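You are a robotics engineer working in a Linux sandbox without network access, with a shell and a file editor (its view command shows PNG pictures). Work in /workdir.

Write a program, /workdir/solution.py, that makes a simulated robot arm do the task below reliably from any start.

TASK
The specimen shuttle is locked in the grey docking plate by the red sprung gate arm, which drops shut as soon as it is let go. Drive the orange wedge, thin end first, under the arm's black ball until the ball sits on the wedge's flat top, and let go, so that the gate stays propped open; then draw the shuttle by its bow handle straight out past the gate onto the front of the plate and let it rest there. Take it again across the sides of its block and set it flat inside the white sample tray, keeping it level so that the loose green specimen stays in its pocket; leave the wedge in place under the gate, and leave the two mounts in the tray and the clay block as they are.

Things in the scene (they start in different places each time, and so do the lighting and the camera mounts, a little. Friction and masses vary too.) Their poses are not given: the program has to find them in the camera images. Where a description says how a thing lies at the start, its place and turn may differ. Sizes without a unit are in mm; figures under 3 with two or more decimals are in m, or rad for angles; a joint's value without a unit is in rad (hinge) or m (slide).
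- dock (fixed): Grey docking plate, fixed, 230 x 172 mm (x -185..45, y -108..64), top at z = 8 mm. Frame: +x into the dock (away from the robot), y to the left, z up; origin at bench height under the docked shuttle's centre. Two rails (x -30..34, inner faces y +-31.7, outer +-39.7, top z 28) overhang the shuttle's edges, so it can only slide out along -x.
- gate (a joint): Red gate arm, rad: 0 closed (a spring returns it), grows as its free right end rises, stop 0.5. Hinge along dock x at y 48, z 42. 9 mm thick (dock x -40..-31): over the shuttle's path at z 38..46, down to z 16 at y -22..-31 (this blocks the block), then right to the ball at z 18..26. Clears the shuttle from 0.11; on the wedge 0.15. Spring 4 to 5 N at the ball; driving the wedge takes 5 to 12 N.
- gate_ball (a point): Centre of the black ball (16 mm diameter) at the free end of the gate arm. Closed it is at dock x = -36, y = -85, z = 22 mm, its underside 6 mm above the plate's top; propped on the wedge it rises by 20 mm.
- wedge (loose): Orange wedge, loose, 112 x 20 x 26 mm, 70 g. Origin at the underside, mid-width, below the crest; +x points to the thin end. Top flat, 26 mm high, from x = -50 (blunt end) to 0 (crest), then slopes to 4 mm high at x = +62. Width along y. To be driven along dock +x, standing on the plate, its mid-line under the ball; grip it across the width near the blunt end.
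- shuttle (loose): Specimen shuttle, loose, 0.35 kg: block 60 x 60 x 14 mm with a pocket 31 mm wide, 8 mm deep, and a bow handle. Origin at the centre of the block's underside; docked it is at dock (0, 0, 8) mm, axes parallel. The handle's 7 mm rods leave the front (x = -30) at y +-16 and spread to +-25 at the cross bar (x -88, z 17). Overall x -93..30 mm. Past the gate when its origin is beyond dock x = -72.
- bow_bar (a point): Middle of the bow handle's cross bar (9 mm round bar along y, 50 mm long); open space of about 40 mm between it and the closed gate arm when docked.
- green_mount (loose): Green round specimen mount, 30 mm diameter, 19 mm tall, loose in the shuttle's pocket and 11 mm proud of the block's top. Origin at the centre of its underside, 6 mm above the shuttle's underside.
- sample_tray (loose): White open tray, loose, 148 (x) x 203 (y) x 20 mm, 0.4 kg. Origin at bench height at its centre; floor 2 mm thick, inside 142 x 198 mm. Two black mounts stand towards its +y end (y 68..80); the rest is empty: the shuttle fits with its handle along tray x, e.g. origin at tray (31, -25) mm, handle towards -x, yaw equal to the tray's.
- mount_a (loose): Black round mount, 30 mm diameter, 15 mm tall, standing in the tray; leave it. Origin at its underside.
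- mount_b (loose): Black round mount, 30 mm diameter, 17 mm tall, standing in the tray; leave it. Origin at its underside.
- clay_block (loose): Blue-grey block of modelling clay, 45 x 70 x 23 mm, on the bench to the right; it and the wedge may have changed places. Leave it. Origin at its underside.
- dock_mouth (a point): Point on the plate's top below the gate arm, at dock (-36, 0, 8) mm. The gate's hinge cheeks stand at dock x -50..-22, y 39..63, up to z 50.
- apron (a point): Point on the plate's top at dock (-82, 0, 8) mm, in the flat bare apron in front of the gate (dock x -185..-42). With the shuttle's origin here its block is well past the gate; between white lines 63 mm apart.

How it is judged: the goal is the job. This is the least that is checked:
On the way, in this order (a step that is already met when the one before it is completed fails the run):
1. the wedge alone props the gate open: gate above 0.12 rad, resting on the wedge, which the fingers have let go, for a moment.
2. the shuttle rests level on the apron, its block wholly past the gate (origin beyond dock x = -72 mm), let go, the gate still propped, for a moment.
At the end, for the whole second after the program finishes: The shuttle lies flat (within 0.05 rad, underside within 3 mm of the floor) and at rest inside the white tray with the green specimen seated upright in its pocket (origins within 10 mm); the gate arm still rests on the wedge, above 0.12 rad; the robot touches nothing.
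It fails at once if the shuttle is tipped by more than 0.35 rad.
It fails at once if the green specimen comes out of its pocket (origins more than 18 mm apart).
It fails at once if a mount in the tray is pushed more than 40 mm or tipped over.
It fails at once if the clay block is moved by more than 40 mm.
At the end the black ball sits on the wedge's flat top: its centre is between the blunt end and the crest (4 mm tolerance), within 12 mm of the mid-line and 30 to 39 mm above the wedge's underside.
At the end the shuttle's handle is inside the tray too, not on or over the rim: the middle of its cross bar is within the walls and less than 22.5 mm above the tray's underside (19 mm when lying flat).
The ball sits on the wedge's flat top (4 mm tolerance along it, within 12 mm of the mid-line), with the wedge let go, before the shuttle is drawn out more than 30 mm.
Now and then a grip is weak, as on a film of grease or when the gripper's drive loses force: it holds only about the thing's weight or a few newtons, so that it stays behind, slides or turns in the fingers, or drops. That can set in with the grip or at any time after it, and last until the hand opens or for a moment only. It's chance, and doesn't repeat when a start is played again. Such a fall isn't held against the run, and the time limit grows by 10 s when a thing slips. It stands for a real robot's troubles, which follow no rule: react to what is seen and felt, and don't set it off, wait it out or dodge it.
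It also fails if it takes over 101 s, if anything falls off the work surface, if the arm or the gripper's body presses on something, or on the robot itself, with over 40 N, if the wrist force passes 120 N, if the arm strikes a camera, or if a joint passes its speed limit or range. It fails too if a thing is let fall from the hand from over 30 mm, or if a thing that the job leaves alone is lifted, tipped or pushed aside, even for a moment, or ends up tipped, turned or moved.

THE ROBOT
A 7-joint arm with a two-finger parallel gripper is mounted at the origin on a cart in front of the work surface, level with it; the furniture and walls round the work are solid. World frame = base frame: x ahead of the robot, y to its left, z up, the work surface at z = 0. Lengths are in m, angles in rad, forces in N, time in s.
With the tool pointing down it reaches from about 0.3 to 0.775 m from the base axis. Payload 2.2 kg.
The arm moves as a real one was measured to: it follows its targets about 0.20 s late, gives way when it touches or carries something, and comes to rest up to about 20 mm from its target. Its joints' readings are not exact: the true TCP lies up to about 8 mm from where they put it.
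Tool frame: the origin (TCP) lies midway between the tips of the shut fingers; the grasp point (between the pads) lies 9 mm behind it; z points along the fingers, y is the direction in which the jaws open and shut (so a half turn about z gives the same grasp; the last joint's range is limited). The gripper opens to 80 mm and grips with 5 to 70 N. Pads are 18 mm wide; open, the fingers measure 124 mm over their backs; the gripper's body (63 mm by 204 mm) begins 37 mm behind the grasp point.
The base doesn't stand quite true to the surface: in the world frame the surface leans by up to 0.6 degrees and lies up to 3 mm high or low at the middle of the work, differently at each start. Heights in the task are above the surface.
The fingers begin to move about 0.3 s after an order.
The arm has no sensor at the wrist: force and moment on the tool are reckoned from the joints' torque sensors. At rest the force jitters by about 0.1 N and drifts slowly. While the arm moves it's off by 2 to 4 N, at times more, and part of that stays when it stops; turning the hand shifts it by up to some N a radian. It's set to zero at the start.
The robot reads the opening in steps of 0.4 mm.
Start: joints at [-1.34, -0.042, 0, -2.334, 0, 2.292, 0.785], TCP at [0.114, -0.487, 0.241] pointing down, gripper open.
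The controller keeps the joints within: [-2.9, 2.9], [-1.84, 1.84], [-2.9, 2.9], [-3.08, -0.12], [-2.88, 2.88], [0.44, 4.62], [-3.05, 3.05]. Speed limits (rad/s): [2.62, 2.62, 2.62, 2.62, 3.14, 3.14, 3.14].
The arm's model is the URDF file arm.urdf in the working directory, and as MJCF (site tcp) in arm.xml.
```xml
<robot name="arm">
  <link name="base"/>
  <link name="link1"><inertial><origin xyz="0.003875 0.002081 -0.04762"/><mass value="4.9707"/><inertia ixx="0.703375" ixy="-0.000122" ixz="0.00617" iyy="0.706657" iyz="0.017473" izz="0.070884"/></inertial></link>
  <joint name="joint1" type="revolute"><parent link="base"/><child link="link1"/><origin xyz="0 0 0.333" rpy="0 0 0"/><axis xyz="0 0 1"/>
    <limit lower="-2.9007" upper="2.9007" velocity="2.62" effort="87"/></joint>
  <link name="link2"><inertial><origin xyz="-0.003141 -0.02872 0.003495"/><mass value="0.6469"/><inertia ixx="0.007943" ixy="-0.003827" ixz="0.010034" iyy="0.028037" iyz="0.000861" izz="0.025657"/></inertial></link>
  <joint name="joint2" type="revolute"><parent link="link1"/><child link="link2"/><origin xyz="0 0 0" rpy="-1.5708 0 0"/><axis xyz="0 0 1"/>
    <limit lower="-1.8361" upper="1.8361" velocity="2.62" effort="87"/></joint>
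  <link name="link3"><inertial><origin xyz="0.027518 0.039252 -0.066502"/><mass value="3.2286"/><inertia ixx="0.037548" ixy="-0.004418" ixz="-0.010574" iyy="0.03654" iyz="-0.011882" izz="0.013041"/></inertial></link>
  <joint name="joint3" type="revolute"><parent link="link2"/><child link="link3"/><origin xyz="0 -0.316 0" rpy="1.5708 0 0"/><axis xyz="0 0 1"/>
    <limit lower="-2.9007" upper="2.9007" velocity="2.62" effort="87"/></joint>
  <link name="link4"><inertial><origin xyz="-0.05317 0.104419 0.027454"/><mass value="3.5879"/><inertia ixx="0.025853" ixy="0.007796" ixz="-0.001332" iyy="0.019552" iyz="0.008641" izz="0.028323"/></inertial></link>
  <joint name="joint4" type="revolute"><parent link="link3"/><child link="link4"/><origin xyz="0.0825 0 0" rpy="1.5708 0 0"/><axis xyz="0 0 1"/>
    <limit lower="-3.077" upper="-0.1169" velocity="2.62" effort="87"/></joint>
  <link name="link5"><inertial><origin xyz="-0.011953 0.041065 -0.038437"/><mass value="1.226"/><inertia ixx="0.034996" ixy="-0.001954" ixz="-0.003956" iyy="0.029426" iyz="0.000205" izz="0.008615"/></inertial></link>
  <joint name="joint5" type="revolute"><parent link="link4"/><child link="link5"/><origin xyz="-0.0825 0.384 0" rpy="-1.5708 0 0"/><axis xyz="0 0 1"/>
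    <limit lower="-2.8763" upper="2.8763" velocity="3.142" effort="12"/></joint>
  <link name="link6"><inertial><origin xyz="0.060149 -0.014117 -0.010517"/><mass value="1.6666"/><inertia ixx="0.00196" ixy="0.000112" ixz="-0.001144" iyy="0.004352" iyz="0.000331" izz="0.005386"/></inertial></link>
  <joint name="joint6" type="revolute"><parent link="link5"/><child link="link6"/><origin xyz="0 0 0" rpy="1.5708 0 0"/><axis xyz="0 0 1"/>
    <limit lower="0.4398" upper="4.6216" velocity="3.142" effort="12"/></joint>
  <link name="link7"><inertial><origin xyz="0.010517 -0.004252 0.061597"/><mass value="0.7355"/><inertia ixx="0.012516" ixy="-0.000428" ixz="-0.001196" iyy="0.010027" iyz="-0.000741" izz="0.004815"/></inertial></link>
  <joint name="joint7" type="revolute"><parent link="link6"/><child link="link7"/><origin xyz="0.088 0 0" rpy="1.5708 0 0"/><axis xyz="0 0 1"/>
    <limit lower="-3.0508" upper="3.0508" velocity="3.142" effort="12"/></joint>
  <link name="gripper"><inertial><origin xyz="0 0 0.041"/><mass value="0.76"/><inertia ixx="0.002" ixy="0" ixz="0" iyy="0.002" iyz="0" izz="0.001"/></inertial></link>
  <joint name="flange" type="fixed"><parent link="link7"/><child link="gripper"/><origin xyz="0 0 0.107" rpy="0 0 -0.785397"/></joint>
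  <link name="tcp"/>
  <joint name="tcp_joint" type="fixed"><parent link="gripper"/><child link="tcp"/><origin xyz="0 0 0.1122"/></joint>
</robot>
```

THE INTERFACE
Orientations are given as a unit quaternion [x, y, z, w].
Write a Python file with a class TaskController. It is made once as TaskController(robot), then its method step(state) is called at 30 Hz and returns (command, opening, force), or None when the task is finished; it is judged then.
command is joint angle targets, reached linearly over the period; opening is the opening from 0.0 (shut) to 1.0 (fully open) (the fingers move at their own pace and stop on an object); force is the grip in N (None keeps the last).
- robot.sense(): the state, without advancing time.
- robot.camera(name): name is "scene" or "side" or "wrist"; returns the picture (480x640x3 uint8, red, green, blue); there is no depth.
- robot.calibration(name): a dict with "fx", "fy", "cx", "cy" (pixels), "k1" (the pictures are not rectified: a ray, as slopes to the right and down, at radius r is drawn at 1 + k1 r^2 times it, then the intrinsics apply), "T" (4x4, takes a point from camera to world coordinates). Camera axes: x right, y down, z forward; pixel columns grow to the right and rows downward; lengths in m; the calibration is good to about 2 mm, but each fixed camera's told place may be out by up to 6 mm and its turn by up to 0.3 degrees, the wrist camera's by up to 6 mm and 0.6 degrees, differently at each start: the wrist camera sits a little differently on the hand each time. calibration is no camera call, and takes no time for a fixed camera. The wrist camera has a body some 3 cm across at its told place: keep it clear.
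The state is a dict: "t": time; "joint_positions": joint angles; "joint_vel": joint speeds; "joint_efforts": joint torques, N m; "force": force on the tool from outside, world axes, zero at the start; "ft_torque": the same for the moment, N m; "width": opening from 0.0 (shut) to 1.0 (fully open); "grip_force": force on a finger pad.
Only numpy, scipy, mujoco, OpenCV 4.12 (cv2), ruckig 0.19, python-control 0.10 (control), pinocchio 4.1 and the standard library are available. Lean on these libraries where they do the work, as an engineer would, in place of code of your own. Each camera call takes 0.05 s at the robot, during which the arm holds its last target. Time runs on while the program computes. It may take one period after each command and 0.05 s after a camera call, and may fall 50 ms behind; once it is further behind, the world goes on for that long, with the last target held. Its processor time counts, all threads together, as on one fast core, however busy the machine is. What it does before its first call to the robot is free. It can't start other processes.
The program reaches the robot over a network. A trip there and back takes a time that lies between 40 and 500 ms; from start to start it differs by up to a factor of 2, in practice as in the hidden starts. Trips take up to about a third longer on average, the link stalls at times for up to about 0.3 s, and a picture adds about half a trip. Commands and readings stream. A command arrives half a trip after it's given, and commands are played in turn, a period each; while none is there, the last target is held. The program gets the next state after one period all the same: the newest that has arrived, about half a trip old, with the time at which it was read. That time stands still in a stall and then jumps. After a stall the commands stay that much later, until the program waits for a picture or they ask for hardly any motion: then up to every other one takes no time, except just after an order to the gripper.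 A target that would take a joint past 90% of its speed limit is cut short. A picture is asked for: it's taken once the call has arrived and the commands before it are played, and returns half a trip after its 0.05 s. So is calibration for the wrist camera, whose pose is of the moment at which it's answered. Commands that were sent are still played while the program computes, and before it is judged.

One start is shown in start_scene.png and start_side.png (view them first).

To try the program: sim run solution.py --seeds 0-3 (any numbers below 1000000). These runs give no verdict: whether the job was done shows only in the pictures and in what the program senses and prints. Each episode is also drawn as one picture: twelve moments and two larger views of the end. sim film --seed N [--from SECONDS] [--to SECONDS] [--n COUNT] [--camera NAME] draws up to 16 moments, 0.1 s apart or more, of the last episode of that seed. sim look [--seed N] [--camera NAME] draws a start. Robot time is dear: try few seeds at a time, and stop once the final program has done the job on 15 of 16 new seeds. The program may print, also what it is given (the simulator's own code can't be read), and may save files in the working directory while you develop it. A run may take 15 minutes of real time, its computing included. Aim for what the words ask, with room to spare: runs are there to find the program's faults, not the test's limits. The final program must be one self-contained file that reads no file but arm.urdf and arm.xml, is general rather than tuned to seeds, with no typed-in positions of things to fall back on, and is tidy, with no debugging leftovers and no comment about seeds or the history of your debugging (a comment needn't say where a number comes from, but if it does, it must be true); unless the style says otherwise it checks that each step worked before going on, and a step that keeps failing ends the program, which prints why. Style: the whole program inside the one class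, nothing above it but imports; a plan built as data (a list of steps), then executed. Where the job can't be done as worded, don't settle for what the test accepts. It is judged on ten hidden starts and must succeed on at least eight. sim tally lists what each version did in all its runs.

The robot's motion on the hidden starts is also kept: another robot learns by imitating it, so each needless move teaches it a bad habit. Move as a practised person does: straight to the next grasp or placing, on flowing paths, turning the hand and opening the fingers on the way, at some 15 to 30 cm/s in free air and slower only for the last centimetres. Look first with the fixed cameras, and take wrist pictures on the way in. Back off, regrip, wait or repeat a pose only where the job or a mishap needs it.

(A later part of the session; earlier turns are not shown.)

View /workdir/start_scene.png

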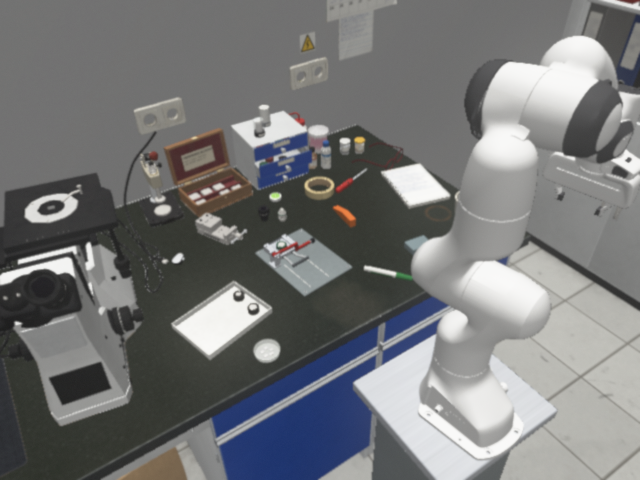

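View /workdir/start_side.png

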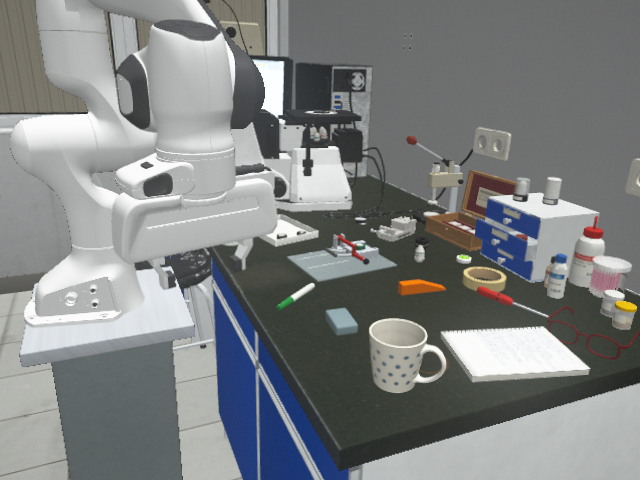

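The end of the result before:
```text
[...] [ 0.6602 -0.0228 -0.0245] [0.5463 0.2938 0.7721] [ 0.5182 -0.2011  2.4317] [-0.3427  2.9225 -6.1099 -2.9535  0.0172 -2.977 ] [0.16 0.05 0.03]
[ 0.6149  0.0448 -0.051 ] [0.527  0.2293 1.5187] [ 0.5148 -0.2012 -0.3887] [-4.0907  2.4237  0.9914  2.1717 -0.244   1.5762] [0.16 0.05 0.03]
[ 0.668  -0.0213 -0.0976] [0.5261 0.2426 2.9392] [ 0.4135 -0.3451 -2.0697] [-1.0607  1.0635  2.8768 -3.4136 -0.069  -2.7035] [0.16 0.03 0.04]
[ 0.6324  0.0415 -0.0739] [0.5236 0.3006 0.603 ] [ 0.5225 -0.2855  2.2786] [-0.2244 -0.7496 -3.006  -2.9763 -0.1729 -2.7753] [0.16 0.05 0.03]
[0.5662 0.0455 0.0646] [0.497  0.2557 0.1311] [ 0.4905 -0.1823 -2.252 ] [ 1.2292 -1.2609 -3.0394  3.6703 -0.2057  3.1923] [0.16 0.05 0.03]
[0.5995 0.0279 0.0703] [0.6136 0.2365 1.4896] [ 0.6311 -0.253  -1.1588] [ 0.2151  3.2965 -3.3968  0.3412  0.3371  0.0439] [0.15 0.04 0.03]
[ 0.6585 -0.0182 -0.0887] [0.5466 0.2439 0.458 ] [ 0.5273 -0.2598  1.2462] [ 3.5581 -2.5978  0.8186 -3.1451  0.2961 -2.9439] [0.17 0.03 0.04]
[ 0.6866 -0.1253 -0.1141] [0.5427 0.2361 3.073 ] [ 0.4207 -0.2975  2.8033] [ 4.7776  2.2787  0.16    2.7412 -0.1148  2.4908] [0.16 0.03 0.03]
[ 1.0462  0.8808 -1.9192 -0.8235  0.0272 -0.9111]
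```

View /workdir/m.png

View /workdir/m2.png

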